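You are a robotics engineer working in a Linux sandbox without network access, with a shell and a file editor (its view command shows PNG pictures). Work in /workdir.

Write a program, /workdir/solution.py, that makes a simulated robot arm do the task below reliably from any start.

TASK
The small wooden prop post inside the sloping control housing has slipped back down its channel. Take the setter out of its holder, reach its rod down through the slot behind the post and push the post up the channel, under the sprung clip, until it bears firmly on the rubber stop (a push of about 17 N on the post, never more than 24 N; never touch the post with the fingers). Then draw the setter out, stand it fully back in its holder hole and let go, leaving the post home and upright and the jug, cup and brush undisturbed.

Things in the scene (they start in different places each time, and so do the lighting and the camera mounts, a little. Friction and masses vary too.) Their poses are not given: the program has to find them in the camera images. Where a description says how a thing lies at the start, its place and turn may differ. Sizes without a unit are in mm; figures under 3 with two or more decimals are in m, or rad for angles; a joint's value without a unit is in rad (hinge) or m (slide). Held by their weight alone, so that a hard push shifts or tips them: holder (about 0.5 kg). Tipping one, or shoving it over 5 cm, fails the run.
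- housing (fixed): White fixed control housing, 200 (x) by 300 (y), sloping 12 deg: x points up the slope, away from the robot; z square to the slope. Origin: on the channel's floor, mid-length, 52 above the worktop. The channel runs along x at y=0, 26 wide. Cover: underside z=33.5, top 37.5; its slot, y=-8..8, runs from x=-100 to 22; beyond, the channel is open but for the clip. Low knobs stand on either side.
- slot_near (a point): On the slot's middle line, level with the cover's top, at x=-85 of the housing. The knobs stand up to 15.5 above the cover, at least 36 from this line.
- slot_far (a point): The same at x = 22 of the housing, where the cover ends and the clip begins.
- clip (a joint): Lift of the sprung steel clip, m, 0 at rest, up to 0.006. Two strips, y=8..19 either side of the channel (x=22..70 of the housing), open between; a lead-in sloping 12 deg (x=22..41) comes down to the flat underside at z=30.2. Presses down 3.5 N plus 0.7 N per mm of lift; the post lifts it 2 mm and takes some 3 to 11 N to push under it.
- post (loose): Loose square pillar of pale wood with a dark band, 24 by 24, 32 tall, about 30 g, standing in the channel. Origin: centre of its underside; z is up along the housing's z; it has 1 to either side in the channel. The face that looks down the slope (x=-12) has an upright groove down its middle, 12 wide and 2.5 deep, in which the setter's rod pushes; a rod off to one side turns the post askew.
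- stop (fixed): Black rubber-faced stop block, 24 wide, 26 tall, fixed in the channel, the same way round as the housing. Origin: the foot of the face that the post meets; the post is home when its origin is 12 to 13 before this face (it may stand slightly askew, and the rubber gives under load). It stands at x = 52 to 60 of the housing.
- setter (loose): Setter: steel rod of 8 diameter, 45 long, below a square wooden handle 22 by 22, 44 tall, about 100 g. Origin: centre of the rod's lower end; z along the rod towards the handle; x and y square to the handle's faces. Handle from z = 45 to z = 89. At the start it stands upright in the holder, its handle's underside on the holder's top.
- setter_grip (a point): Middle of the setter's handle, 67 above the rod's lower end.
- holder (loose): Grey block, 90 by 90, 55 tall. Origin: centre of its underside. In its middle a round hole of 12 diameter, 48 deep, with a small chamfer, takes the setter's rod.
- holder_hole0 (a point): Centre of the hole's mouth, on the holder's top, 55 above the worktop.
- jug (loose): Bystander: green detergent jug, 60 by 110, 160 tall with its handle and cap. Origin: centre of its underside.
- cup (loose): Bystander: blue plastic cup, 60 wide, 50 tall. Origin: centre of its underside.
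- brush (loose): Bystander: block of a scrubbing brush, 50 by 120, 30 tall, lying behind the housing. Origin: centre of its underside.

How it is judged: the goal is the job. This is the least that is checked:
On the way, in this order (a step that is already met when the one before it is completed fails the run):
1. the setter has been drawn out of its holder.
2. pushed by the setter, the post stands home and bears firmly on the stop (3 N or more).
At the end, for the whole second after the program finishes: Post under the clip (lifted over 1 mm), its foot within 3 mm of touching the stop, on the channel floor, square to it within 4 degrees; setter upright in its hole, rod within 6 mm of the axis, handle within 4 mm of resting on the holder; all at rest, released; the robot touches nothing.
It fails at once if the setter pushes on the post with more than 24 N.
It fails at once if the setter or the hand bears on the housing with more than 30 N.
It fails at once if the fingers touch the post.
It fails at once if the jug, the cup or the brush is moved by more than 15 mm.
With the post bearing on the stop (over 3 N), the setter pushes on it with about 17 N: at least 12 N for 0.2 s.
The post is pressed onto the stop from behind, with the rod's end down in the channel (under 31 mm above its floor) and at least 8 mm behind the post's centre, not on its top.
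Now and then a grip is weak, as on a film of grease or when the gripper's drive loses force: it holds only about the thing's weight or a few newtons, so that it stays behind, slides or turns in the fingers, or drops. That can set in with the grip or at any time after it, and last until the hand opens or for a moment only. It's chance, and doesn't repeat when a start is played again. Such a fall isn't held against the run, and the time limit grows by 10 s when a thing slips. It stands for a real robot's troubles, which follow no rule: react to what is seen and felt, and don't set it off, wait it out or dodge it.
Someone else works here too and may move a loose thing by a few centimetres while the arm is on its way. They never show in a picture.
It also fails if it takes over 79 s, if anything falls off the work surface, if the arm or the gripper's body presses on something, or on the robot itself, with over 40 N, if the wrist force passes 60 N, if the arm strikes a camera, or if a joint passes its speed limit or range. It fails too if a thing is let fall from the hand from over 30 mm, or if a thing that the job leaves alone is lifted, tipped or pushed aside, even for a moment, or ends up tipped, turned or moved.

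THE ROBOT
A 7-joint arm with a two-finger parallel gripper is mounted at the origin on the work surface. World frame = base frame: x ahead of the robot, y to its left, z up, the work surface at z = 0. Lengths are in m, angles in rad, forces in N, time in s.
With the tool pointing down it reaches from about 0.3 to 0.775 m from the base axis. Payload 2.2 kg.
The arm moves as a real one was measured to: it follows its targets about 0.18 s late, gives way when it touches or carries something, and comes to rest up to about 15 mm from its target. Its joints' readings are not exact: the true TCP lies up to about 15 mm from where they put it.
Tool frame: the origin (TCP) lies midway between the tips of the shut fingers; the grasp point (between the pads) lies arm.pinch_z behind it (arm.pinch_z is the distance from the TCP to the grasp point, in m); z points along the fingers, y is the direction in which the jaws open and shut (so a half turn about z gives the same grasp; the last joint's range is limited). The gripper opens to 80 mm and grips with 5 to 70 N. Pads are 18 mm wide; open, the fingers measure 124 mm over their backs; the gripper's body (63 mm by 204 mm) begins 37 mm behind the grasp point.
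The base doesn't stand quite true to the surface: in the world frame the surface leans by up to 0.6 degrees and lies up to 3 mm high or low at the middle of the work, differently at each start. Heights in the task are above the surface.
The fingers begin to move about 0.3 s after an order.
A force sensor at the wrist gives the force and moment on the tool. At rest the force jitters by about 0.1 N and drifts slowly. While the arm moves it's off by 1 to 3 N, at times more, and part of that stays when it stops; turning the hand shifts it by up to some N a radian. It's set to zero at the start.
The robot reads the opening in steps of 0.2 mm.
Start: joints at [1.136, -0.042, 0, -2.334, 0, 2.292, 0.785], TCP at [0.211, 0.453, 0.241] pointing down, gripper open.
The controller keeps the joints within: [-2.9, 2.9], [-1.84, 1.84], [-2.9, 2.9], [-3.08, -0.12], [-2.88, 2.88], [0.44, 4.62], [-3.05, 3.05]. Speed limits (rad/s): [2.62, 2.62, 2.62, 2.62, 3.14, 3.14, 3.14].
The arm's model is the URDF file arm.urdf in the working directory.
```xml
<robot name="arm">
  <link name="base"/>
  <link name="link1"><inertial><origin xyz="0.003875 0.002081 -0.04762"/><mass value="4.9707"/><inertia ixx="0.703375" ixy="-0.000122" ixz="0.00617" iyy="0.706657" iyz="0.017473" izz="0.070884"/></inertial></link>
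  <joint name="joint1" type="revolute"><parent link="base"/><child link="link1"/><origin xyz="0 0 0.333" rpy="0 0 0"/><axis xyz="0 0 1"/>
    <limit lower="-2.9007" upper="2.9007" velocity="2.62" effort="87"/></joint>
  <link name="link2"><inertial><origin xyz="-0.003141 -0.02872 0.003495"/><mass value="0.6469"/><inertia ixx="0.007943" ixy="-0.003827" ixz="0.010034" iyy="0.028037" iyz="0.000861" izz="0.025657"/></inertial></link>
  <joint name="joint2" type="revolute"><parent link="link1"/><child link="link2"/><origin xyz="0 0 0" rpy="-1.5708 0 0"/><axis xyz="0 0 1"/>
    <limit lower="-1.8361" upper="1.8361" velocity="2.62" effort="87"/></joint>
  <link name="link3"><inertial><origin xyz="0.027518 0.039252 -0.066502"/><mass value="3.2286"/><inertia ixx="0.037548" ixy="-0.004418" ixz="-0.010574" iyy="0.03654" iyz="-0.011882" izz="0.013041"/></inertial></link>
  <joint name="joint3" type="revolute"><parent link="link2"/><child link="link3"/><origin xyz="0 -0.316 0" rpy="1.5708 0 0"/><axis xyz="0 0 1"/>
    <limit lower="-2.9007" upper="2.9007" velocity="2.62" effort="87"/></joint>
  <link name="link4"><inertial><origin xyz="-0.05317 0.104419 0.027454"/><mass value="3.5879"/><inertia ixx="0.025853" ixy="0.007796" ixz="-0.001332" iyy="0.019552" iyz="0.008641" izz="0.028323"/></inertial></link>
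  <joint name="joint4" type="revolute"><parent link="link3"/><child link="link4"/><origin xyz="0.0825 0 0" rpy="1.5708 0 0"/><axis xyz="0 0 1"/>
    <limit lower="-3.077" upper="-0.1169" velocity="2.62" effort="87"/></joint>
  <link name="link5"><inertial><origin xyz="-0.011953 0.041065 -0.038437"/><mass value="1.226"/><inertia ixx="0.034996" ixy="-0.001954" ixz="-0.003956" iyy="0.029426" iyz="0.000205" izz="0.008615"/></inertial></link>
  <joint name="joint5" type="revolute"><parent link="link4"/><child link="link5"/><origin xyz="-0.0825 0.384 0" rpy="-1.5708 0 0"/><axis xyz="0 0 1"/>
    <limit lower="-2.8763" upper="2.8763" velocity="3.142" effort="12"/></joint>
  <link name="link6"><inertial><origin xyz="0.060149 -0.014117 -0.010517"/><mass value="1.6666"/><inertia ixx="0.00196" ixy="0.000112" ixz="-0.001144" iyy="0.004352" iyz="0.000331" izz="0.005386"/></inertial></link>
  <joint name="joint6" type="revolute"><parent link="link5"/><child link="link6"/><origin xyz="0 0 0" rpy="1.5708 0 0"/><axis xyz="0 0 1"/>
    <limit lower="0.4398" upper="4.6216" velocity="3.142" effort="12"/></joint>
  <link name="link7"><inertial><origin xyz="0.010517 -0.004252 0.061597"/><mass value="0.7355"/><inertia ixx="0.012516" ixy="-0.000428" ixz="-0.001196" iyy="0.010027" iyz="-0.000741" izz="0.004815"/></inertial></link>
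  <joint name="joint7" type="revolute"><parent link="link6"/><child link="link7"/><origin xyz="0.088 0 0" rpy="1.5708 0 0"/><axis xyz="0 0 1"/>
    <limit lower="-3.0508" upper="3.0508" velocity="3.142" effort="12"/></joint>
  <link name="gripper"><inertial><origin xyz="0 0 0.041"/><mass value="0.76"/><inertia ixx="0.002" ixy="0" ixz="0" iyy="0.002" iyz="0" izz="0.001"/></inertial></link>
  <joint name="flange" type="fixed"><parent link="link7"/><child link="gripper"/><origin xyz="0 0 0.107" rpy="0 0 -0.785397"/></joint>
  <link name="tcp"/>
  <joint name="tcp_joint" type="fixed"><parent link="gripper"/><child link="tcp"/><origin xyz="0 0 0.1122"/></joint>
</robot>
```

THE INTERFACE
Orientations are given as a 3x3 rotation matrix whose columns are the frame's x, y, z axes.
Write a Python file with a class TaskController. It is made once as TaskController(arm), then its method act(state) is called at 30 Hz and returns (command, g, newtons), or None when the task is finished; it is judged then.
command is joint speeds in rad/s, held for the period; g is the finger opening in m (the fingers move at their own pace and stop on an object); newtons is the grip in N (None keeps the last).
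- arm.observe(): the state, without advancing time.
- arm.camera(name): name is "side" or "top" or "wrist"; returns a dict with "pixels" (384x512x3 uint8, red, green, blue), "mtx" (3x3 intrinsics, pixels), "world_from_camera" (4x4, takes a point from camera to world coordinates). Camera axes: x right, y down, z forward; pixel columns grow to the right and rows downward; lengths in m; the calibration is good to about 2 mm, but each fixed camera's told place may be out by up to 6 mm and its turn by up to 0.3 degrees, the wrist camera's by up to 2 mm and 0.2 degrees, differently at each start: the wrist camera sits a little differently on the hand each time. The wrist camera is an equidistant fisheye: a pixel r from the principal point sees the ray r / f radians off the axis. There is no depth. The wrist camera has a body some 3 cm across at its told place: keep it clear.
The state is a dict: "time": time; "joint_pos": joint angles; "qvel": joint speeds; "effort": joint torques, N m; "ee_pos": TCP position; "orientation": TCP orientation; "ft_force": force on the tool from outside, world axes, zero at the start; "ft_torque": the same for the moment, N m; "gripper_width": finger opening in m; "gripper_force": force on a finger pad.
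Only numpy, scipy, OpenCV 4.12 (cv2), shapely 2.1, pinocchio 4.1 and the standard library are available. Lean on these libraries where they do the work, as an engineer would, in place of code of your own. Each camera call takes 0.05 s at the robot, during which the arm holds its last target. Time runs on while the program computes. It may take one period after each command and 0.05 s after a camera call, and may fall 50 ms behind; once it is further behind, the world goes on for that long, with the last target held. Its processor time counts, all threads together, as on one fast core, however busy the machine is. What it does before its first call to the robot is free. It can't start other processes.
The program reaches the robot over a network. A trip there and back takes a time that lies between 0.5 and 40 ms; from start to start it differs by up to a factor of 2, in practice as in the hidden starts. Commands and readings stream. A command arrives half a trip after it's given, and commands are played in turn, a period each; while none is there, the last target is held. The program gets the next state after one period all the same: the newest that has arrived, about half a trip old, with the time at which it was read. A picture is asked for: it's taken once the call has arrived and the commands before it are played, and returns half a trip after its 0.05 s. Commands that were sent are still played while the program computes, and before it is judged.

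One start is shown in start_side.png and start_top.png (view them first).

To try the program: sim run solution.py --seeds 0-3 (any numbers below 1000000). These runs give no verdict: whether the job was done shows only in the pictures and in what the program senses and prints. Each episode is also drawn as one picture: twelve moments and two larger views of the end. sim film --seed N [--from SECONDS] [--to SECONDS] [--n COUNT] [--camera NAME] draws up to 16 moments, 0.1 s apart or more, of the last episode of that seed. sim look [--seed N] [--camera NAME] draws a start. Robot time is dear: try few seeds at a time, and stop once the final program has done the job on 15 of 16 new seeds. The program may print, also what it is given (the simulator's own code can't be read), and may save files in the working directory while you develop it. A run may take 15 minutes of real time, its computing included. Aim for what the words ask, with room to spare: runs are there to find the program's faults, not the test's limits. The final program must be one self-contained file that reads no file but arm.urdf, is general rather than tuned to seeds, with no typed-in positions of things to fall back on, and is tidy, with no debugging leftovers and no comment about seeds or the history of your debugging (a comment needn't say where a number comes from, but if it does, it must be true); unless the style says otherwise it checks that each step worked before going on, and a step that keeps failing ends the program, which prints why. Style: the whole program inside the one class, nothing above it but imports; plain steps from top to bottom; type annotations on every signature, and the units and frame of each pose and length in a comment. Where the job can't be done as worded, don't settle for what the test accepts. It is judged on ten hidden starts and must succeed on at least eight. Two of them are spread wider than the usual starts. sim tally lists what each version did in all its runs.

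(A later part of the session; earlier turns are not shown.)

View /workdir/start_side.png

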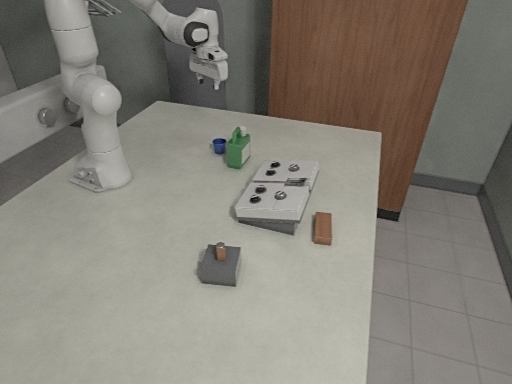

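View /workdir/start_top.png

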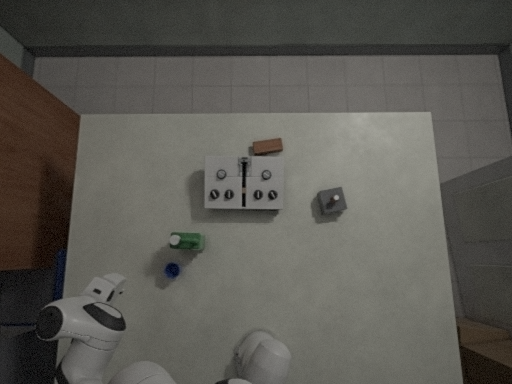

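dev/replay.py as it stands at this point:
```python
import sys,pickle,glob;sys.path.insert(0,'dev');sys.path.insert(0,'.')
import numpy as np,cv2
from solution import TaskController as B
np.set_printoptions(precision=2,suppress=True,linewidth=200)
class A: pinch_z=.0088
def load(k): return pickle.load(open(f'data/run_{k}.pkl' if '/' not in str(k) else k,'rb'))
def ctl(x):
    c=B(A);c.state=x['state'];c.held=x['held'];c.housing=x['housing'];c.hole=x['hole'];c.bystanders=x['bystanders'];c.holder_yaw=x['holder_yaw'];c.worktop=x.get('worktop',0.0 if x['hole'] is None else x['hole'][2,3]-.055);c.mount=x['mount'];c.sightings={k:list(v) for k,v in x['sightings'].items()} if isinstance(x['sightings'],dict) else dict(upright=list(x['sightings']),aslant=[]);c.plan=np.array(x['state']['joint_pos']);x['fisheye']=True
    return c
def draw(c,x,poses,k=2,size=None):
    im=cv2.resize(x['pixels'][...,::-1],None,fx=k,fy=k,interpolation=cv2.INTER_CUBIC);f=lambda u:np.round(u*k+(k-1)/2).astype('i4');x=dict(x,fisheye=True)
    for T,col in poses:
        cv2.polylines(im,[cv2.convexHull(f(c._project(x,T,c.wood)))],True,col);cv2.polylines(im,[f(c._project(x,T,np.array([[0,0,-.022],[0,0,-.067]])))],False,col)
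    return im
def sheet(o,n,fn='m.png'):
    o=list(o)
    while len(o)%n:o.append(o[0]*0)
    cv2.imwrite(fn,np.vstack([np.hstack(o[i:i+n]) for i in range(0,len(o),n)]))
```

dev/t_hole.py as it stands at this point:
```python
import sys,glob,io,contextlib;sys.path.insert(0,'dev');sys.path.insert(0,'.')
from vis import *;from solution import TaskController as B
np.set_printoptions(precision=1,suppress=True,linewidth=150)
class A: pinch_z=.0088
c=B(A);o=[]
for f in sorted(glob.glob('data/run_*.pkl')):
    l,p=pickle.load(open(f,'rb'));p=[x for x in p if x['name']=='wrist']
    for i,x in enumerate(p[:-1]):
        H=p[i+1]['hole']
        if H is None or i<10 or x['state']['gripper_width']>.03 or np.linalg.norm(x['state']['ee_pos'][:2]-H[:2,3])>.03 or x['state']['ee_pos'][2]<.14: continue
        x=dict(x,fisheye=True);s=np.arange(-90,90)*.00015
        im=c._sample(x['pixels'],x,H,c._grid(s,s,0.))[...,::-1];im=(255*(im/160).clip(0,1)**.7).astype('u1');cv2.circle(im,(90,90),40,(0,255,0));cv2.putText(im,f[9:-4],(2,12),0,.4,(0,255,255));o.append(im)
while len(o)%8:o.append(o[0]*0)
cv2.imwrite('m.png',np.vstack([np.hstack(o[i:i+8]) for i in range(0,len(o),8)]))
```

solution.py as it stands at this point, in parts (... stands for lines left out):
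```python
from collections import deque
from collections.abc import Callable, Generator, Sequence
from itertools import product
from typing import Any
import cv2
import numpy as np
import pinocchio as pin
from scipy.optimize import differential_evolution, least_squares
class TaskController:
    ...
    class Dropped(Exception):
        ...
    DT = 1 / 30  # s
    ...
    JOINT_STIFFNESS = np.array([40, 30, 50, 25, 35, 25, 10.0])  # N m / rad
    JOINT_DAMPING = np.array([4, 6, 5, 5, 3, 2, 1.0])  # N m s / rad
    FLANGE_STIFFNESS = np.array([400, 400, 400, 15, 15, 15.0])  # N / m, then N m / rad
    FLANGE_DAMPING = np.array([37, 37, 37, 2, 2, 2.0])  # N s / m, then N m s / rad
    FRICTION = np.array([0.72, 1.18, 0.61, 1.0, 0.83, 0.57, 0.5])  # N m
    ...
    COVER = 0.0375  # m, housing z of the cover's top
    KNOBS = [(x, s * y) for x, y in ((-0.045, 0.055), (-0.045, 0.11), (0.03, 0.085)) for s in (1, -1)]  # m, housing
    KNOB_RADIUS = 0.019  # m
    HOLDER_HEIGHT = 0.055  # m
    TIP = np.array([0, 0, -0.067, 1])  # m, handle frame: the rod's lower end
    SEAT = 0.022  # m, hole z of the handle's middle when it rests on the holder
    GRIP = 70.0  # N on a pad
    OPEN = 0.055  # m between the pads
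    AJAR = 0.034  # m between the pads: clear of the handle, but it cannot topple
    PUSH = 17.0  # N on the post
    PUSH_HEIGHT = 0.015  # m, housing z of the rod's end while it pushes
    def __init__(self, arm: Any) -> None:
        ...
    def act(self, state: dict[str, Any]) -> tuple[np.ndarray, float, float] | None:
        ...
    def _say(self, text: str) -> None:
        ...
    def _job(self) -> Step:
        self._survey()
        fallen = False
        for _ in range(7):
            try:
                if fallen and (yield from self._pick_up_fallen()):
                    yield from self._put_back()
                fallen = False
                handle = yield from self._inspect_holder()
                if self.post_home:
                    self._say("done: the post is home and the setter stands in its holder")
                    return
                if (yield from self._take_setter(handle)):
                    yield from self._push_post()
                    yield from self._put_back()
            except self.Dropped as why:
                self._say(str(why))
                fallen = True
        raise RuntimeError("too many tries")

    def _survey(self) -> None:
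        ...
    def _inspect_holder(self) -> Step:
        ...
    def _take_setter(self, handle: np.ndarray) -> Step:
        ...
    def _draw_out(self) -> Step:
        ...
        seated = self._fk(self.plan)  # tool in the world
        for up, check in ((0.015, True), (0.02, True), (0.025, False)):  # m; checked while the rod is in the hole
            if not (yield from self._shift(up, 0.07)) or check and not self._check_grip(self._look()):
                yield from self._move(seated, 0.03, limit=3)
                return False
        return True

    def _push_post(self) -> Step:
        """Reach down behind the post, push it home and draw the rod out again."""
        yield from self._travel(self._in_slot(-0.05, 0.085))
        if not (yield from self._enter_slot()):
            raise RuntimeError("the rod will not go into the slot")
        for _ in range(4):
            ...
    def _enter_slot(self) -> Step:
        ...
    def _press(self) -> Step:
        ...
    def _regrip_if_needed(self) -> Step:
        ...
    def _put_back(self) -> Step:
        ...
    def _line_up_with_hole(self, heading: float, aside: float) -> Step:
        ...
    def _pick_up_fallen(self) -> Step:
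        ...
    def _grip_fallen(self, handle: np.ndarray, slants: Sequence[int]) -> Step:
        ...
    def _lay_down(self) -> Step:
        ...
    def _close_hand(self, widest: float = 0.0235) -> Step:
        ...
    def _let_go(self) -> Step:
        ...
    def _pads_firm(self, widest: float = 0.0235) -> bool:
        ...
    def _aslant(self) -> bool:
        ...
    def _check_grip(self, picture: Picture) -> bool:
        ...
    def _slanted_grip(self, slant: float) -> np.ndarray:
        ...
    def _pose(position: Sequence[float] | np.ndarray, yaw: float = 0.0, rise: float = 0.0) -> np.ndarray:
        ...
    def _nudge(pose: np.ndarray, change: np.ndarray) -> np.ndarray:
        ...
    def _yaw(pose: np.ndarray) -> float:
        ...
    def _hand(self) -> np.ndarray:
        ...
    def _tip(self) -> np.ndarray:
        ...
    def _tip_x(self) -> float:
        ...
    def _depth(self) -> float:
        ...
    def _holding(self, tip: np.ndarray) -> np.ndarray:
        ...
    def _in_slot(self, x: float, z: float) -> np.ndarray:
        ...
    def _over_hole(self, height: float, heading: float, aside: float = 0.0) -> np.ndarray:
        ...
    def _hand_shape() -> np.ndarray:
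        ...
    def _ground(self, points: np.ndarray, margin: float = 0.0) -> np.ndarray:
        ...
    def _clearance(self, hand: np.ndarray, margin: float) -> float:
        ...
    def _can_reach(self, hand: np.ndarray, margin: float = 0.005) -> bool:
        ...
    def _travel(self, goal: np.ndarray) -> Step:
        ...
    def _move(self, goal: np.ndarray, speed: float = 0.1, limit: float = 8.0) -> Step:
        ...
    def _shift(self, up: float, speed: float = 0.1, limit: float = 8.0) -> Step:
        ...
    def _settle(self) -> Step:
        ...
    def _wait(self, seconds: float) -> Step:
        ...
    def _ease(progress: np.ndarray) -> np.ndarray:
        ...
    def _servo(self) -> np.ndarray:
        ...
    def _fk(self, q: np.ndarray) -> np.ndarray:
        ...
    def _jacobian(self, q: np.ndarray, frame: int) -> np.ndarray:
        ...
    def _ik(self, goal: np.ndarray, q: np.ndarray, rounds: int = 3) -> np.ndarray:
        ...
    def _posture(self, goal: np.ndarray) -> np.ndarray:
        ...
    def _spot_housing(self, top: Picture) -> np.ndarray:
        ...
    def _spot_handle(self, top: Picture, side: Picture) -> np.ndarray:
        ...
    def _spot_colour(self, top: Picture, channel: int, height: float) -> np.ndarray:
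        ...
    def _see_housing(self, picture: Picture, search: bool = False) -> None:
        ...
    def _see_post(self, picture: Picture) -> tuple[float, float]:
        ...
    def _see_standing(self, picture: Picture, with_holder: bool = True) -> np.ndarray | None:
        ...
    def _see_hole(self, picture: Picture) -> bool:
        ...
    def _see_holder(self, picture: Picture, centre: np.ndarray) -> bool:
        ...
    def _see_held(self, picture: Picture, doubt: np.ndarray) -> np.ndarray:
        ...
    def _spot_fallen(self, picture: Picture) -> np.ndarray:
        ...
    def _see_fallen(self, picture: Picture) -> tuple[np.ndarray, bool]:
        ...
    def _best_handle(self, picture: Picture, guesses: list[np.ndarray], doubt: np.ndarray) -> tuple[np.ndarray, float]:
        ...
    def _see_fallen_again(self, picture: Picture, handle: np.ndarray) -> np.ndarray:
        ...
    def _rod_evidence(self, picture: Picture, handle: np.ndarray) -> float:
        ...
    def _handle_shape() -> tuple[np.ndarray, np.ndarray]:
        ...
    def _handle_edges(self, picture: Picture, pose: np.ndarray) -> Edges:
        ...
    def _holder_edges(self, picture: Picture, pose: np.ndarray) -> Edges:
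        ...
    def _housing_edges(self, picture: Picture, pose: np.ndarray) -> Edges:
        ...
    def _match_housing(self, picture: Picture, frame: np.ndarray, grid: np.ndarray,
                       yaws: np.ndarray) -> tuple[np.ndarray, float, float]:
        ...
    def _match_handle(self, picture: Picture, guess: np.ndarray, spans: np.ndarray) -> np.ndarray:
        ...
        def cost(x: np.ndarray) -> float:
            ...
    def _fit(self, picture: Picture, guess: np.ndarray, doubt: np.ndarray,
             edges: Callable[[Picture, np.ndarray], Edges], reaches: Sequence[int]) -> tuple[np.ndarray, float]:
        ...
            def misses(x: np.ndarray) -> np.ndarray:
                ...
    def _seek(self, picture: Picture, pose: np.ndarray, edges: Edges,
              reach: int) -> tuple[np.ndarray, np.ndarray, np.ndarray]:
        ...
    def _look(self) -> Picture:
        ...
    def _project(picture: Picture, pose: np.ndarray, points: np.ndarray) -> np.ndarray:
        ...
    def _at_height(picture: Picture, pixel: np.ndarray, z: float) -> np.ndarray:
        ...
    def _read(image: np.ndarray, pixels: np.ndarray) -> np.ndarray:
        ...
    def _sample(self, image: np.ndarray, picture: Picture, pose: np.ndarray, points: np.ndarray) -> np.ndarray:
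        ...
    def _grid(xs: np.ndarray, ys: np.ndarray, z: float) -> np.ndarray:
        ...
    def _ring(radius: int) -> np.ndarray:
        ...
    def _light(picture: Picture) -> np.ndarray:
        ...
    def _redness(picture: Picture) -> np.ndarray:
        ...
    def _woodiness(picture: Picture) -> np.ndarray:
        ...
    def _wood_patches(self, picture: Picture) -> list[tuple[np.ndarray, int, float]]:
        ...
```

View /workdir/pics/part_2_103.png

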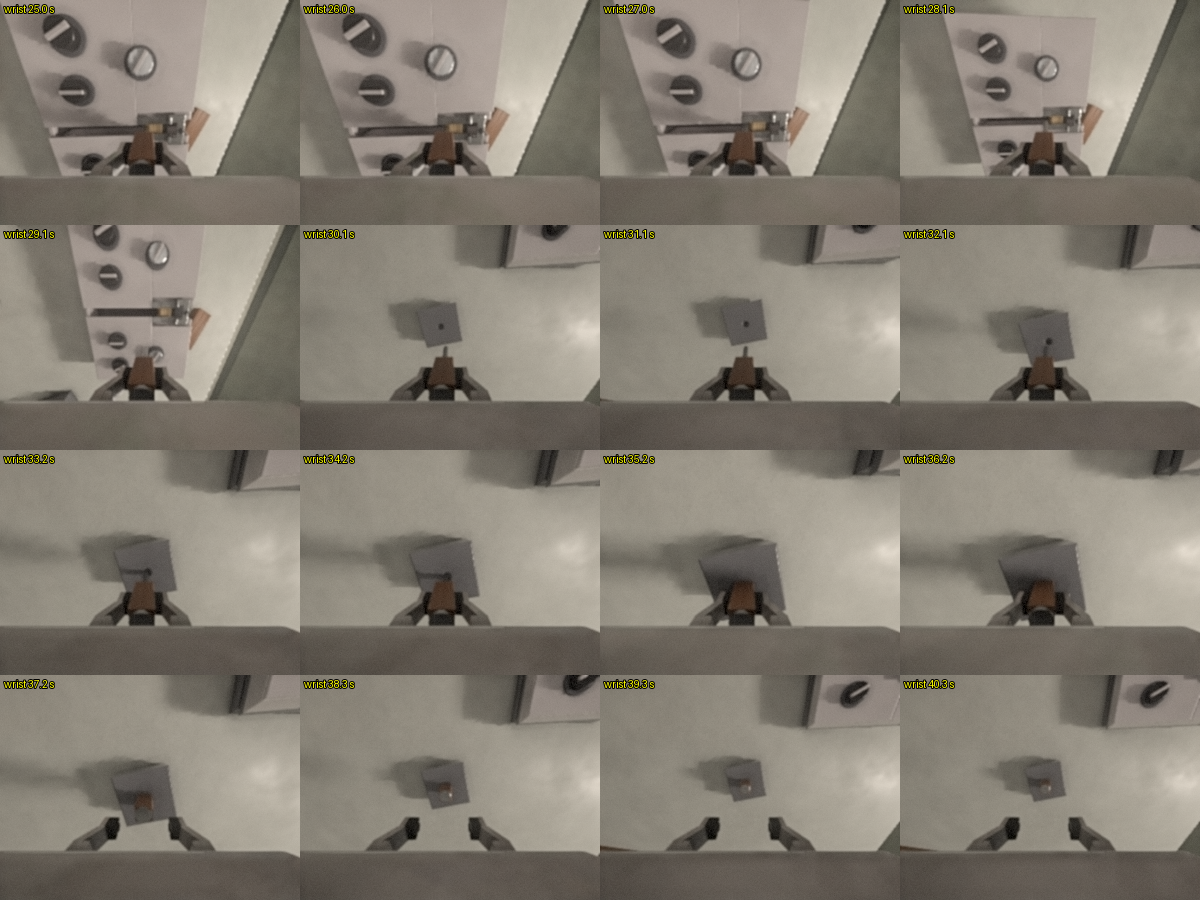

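```bash
cd /workdir && sim run solution.py --seeds 104-109; sim tally | tail -2
```

```text
seed 104: ran (36.38 s, 0.05 s of it while the program computed)
  peaks (forces smoothed over 0.04 s; joint_speed as a share of its limit): {'wrist_N': 17.65, 'joint_speed': 0.32}
  printed:
      9.2 s  setter drawn out of its holder
     22.3 s  push ended at x = 33.2 mm with 17.0 N
     24.7 s  the post's front is at x = 56.5 mm: home
     31.8 s  rod 46.6 mm down the hole: letting go
     35.0 s  done: the post is home and the setter stands in its holder
seed 105: ran (38.61 s)
  peaks (forces smoothed over 0.04 s; joint_speed as a share of its limit): {'wrist_N': 17.47, 'joint_speed': 0.42}
  printed:
     11.3 s  setter drawn out of its holder
     23.5 s  push ended at x = 32.1 mm with 16.9 N
     25.9 s  the post's front is at x = 56.5 mm: home
     34.1 s  rod 47.1 mm down the hole: letting go
     37.3 s  done: the post is home and the setter stands in its holder
seed 106: ran (37.62 s)
  peaks (forces smoothed over 0.04 s; joint_speed as a share of its limit): {'wrist_N': 17.17, 'joint_speed': 0.36}
  printed:
      9.4 s  setter drawn out of its holder
     22.7 s  push ended at x = 36.6 mm with 16.8 N
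     25.1 s  the post's front is at x = 60.5 mm: home
     33.1 s  rod 46.9 mm down the hole: letting go
     36.3 s  done: the post is home and the setter stands in its holder
seed 107: ran (36.81 s)
  peaks (forces smoothed over 0.04 s; joint_speed as a share of its limit): {'wrist_N': 17.27, 'joint_speed': 0.41}
  printed:
      9.2 s  setter drawn out of its holder
     21.4 s  push ended at x = 32.6 mm with 16.7 N
     23.7 s  the post's front is at x = 57.0 mm: home
     32.3 s  rod 43.8 mm down the hole: letting go
     35.5 s  done: the post is home and the setter stands in its holder
seed 108: ran (36.45 s)
  peaks (forces smoothed over 0.04 s; joint_speed as a share of its limit): {'wrist_N': 17.37, 'joint_speed': 0.41}
  printed:
      9.8 s  setter drawn out of its holder
     21.6 s  push ended at x = 30.9 mm with 16.9 N
     23.9 s  the post's front is at x = 55.0 mm: home
     32.0 s  rod 45.8 mm down the hole: letting go
     35.1 s  done: the post is home and the setter stands in its holder
seed 109: ran (36.44 s)
  peaks (forces smoothed over 0.04 s; joint_speed as a share of its limit): {'wrist_N': 17.64, 'joint_speed': 0.31}
  printed:
      8.7 s  setter drawn out of its holder
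     21.5 s  push ended at x = 34.1 mm with 17.0 N
     23.9 s  the post's front is at x = 58.0 mm: home
     32.0 s  rod 47.3 mm down the hole: letting go
     35.1 s  done: the post is home and the setter stands in its holder
seed 104 drawn, picture: /workdir/pics/film_71_104.png
seed 105 drawn, picture: /workdir/pics/film_71_105.png
seed 106 drawn, picture: /workdir/pics/film_71_106.png
seed 107 drawn, picture: /workdir/pics/film_71_107.png
seed 108 drawn, picture: /workdir/pics/film_71_108.png
seed 109 drawn, picture: /workdir/pics/film_71_109.png
6 run
version 12, dev/logged.py: 4 runs, on seeds 8,10-11,13; peak wrist force 18 N, highest fall 0 mm, largest shift of a thing to be left alone 0 mm
version 13, solution.py as it stands: 10 runs, on seeds 100-109; peak wrist force 18 N, highest fall 0 mm, largest shift of a thing to be left alone 0 mm
```

```bash
cd /workdir && sim run solution.py --seeds 110-115; sim tally | tail -5
```

```text
seed 110: ran (36.13 s, 0.13 s of it while the program computed)
  peaks (forces smoothed over 0.04 s; joint_speed as a share of its limit): {'wrist_N': 17.15, 'joint_speed': 0.36}
  printed:
      9.3 s  setter drawn out of its holder
     21.6 s  push ended at x = 31.6 mm with 16.7 N
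     23.9 s  the post's front is at x = 55.0 mm: home
     31.6 s  rod 46.5 mm down the hole: letting go
     34.8 s  done: the post is home and the setter stands in its holder
seed 111: ran (38.71 s, 0.05 s of it while the program computed)
  peaks (forces smoothed over 0.04 s; joint_speed as a share of its limit): {'wrist_N': 17.89, 'joint_speed': 0.48}
  printed:
      8.9 s  poor grip (7 N at 22 mm): opening
     12.7 s  setter drawn out of its holder
     24.2 s  push ended at x = 35.4 mm with 17.0 N
     26.5 s  the post's front is at x = 59.0 mm: home
     34.2 s  rod 44.8 mm down the hole: letting go
     37.4 s  done: the post is home and the setter stands in its holder
seed 112: ran (41.55 s)
  peaks (forces smoothed over 0.04 s; joint_speed as a share of its limit): {'wrist_N': 17.43, 'joint_speed': 0.33}
  printed:
      9.6 s  setter drawn out of its holder
     21.9 s  push ended at x = 29.5 mm with 16.8 N
     24.2 s  the post's front is at x = 53.5 mm: home
     28.9 s  the rod missed the hole
     31.7 s  the rod missed the hole
     37.0 s  rod 47.0 mm down the hole: letting go
     40.2 s  done: the post is home and the setter stands in its holder
seed 113: ran (36.84 s)
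  peaks (forces smoothed over 0.04 s; joint_speed as a share of its limit): {'wrist_N': 17.32, 'joint_speed': 0.36}
  printed:
      9.3 s  setter drawn out of its holder
     22.0 s  push ended at x = 33.0 mm with 16.5 N
     24.4 s  the post's front is at x = 56.5 mm: home
     32.3 s  rod 39.4 mm down the hole: letting go
     35.5 s  done: the post is home and the setter stands in its holder
seed 114: ran (36.83 s)
  peaks (forces smoothed over 0.04 s; joint_speed as a share of its limit): {'wrist_N': 17.36, 'joint_speed': 0.44}
  printed:
      9.5 s  setter drawn out of its holder
     22.4 s  push ended at x = 33.1 mm with 16.7 N
     24.8 s  the post's front is at x = 58.0 mm: home
     32.3 s  rod 39.6 mm down the hole: letting go
     35.5 s  done: the post is home and the setter stands in its holder
seed 115: ran (36.43 s, 0.05 s of it while the program computed)
  peaks (forces smoothed over 0.04 s; joint_speed as a share of its limit): {'wrist_N': 17.25, 'joint_speed': 0.42}
  printed:
      9.2 s  setter drawn out of its holder
     21.7 s  push ended at x = 29.1 mm with 16.8 N
     24.1 s  the post's front is at x = 53.0 mm: home
     31.9 s  rod 45.9 mm down the hole: letting go
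     35.1 s  done: the post is home and the setter stands in its holder
seed 110 drawn, picture: /workdir/pics/film_77_110.png
seed 111 drawn, picture: /workdir/pics/film_77_111.png
seed 112 drawn, picture: /workdir/pics/film_77_112.png
seed 113 drawn, picture: /workdir/pics/film_77_113.png
seed 114 drawn, picture: /workdir/pics/film_77_114.png
seed 115 drawn, picture: /workdir/pics/film_77_115.png
6 run
version 9, dev/logged.py: 4 runs, on seeds 1-2,4-5; peak wrist force 23 N, highest fall 86 mm, largest shift of a thing to be left alone 0 mm
version 10, dev/logged.py: 4 runs, on seeds 1-2,4-5; peak wrist force 18 N, highest fall 119 mm, largest shift of a thing to be left alone 0 mm
version 11, dev/logged.py: 4 runs, on seeds 1-3,6; peak wrist force 18 N, highest fall 78 mm, largest shift of a thing to be left alone 0 mm
version 12, dev/logged.py: 4 runs, on seeds 8,10-11,13; peak wrist force 18 N, highest fall 0 mm, largest shift of a thing to be left alone 0 mm
version 13, solution.py as it stands: 16 runs, on seeds 100-115; peak wrist force 18 N, highest fall 0 mm, largest shift of a thing to be left alone 0 mm
```

```bash
cd /workdir && python3 - <<'E'
import cv2,glob,numpy as np
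o=[]
for s in range(100,116):
    im=cv2.imread(glob.glob(f'pics/film_*_{s}.png')[0]);h=im.shape[0]
    w=cv2.resize(im[675+130:675+290,210:370],(240,240),interpolation=cv2.INTER_CUBIC);t=cv2.resize(im[675+120:675+360,720:1080],(360,240),interpolation=cv2.INTER_CUBIC)
    x=np.hstack([w,t]);x=np.clip(x*1.3,0,255).astype('u1');cv2.putText(x,str(s),(4,18),0,.6,(0,255,255),2);o.append(x)
o+= [o[0]*0]*2
cv2.imwrite('m.png',np.vstack([np.hstack(o[i:i+3]) for i in range(0,18,3)]))
E
sim film --seed 112 --from 26 --to 37.5 --n 16 --camera wrist
```

View /workdir/m.png

```text
picture: /workdir/pics/part_3_112.png
```

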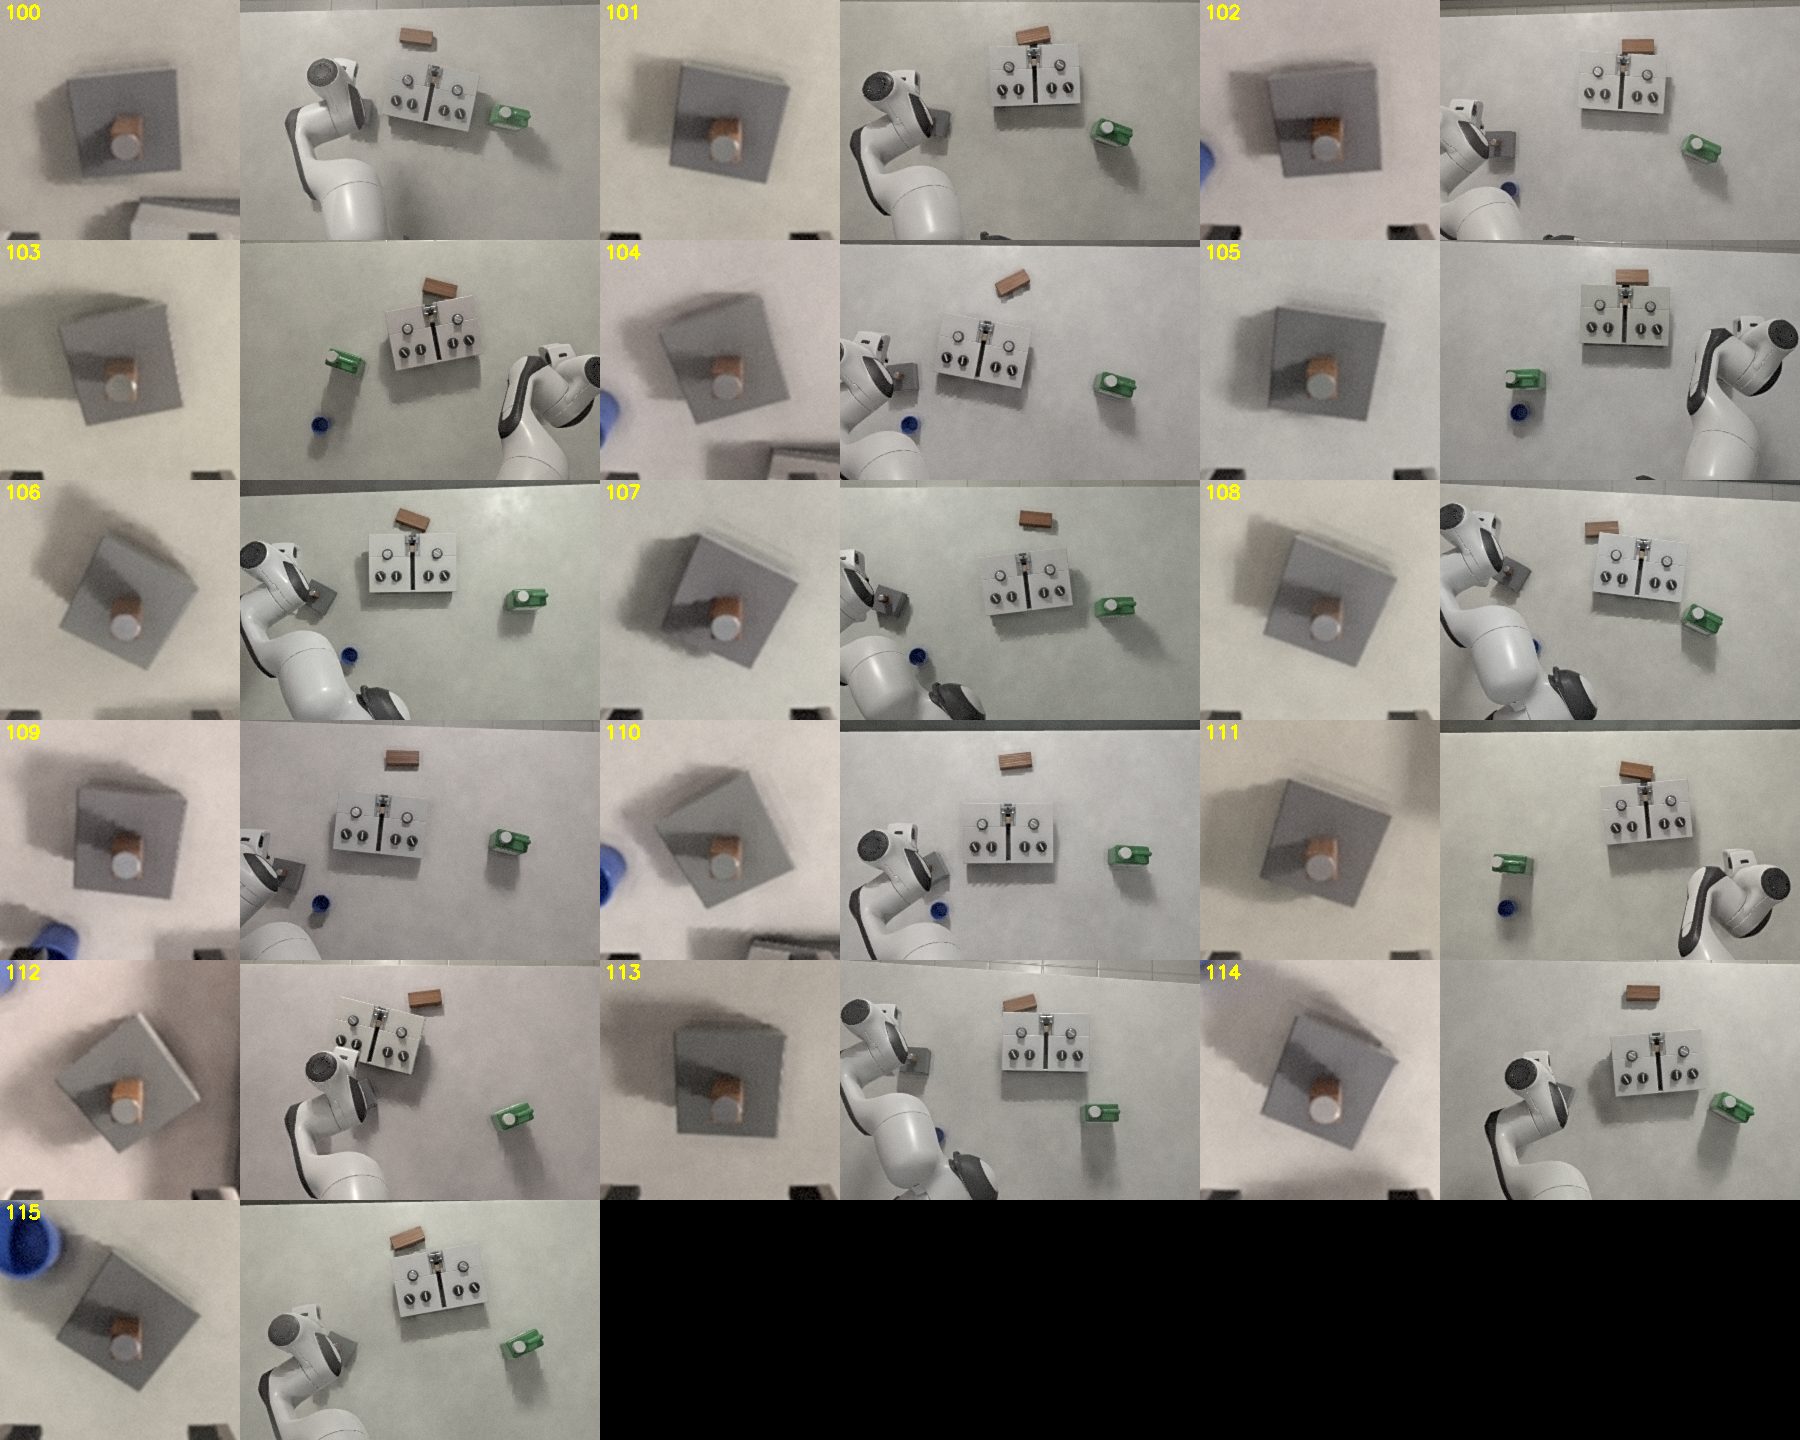

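View /workdir/pics/part_3_112.png

```bash
cd /workdir && cat > dev/v_post.py <<'E'
from replay import *
o=[]
for f in sorted(glob.glob('data/run_*.pkl')):
    l,p=pickle.load(open(f,'rb'))
    xs=[x for x in p if x['who'][1]=='_push_post' and 'mount' in x]
    if not xs: continue
    x=xs[-1];c=ctl(x);c._see_housing(x)
    X=np.arange(.015,.08,.00015);Y=np.arange(-.025,.025,.00015);g=c._grid(X,Y,.032)
    im=c._read(x['pixels'][...,::-1].copy(),c._project(x,c.housing,g)).transpose(1,0,2).copy()
    r=c._sample(c._redness(x),x,c.housing,g);a=[]
    rear,front=c._see_post(x)
    for j in np.flatnonzero((Y>-.005)&(Y<.005)):
        d=np.gradient(r[:,j]);m=abs(X-front)<.003;w=(-d[m]).clip(0)**2;a.append((Y[j],(X[m]*w).sum()/w.sum()))
    ang=np.degrees(np.polyfit(*np.array(a).T,1)[0])
    im=np.clip(im*1.6,0,255).astype('u1');cv2.putText(im,f"{f[9:-4]} front {1000*front:.1f} skew {ang:.1f}",(2,14),0,.5,(0,0,255));o.append(im);print(f,round(front*1000,1),round(ang,1))
sheet(o,4,'m2.png')
E
python3 dev/v_post.py
```

View /workdir/m2.png

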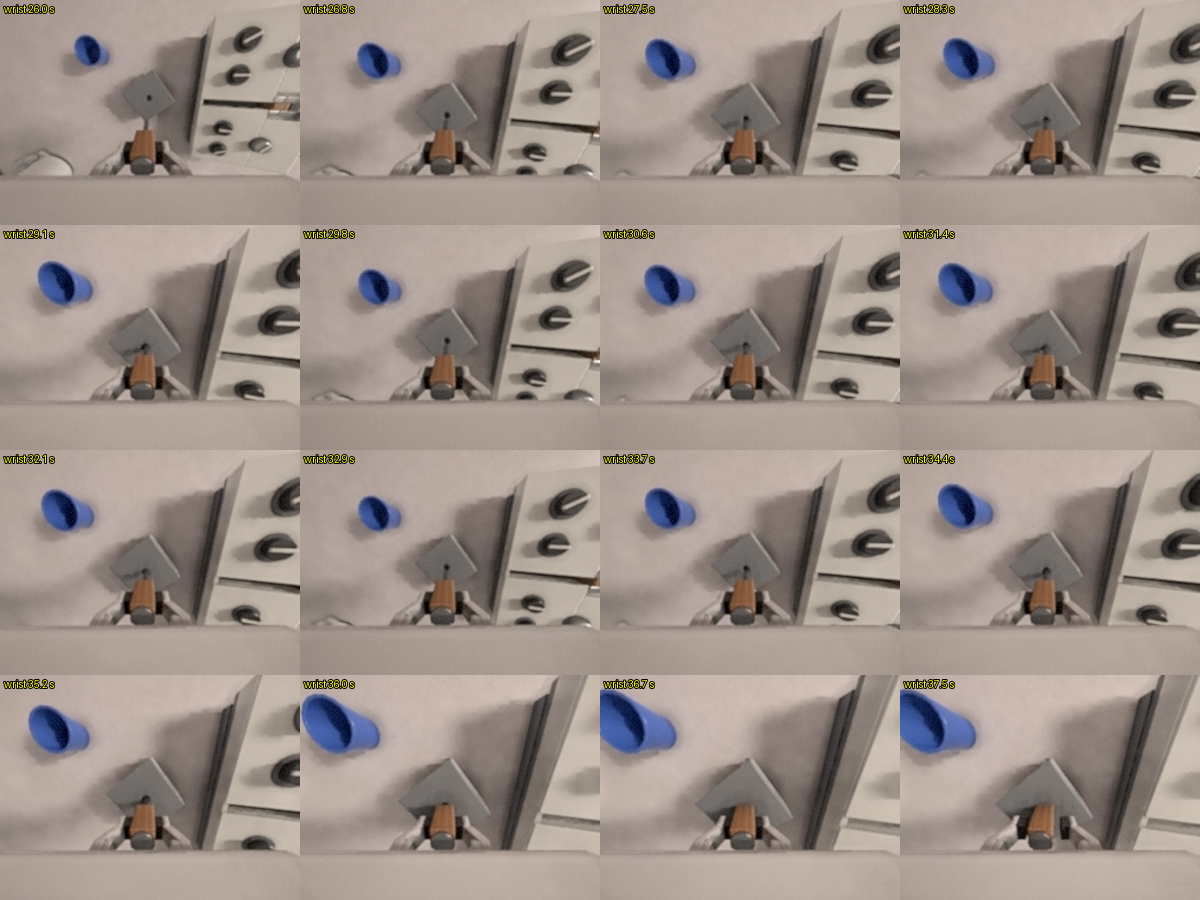

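```text
data/run_12507.pkl 55.5 2.0
data/run_13899.pkl 55.5 -1.1
data/run_14815.pkl 54.0 -0.6
data/run_15544.pkl 55.0 0.2
data/run_16299.pkl 58.5 -0.4
data/run_22229.pkl 58.0 0.1
data/run_38260.pkl 61.0 -0.5
data/run_46586.pkl 58.0 1.0
data/run_47841.pkl 58.0 0.2
data/run_480.pkl 53.5 -0.5
data/run_58111.pkl 53.5 -0.8
data/run_59928.pkl 57.5 -0.7
data/run_70014.pkl 59.5 2.0
data/run_79241.pkl 54.5 -0.8
```

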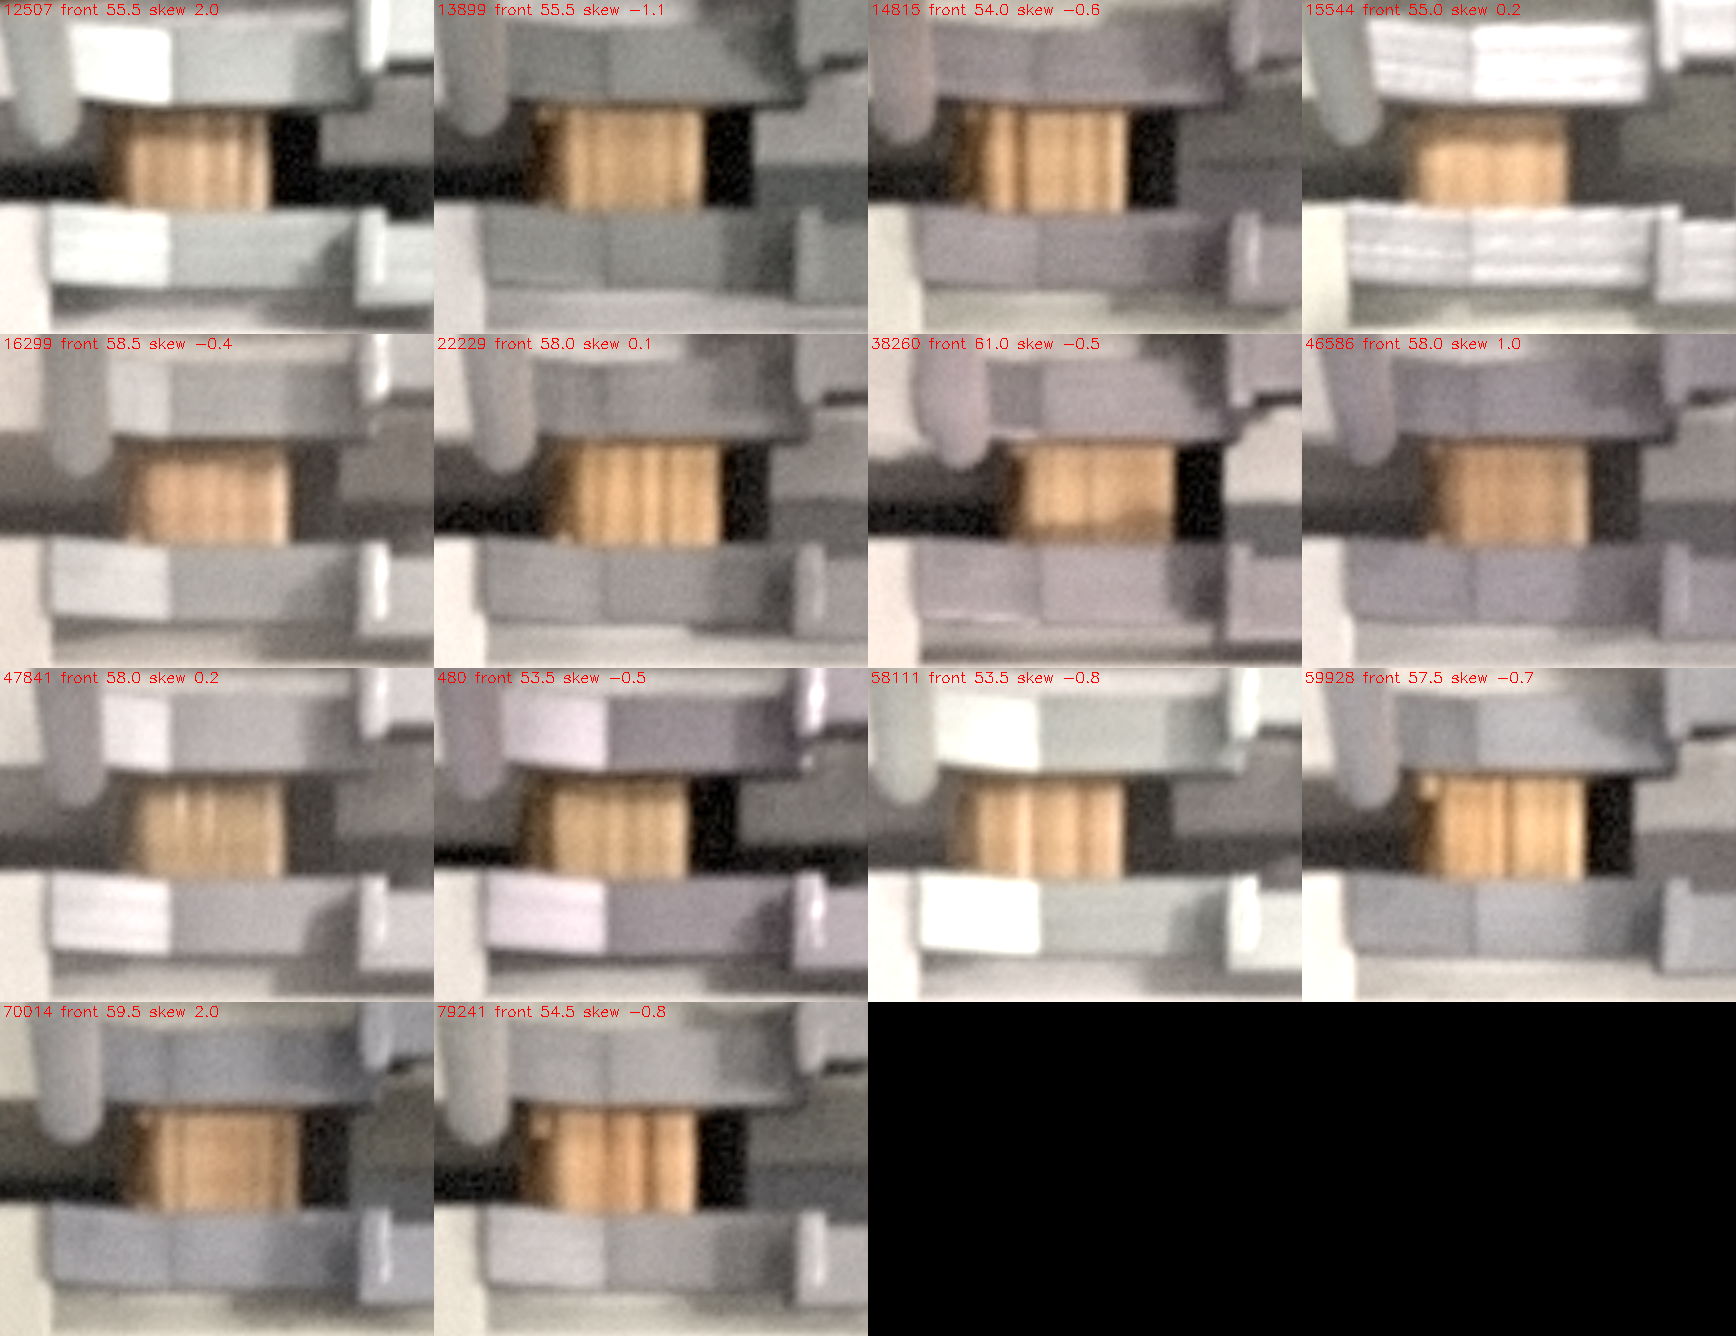

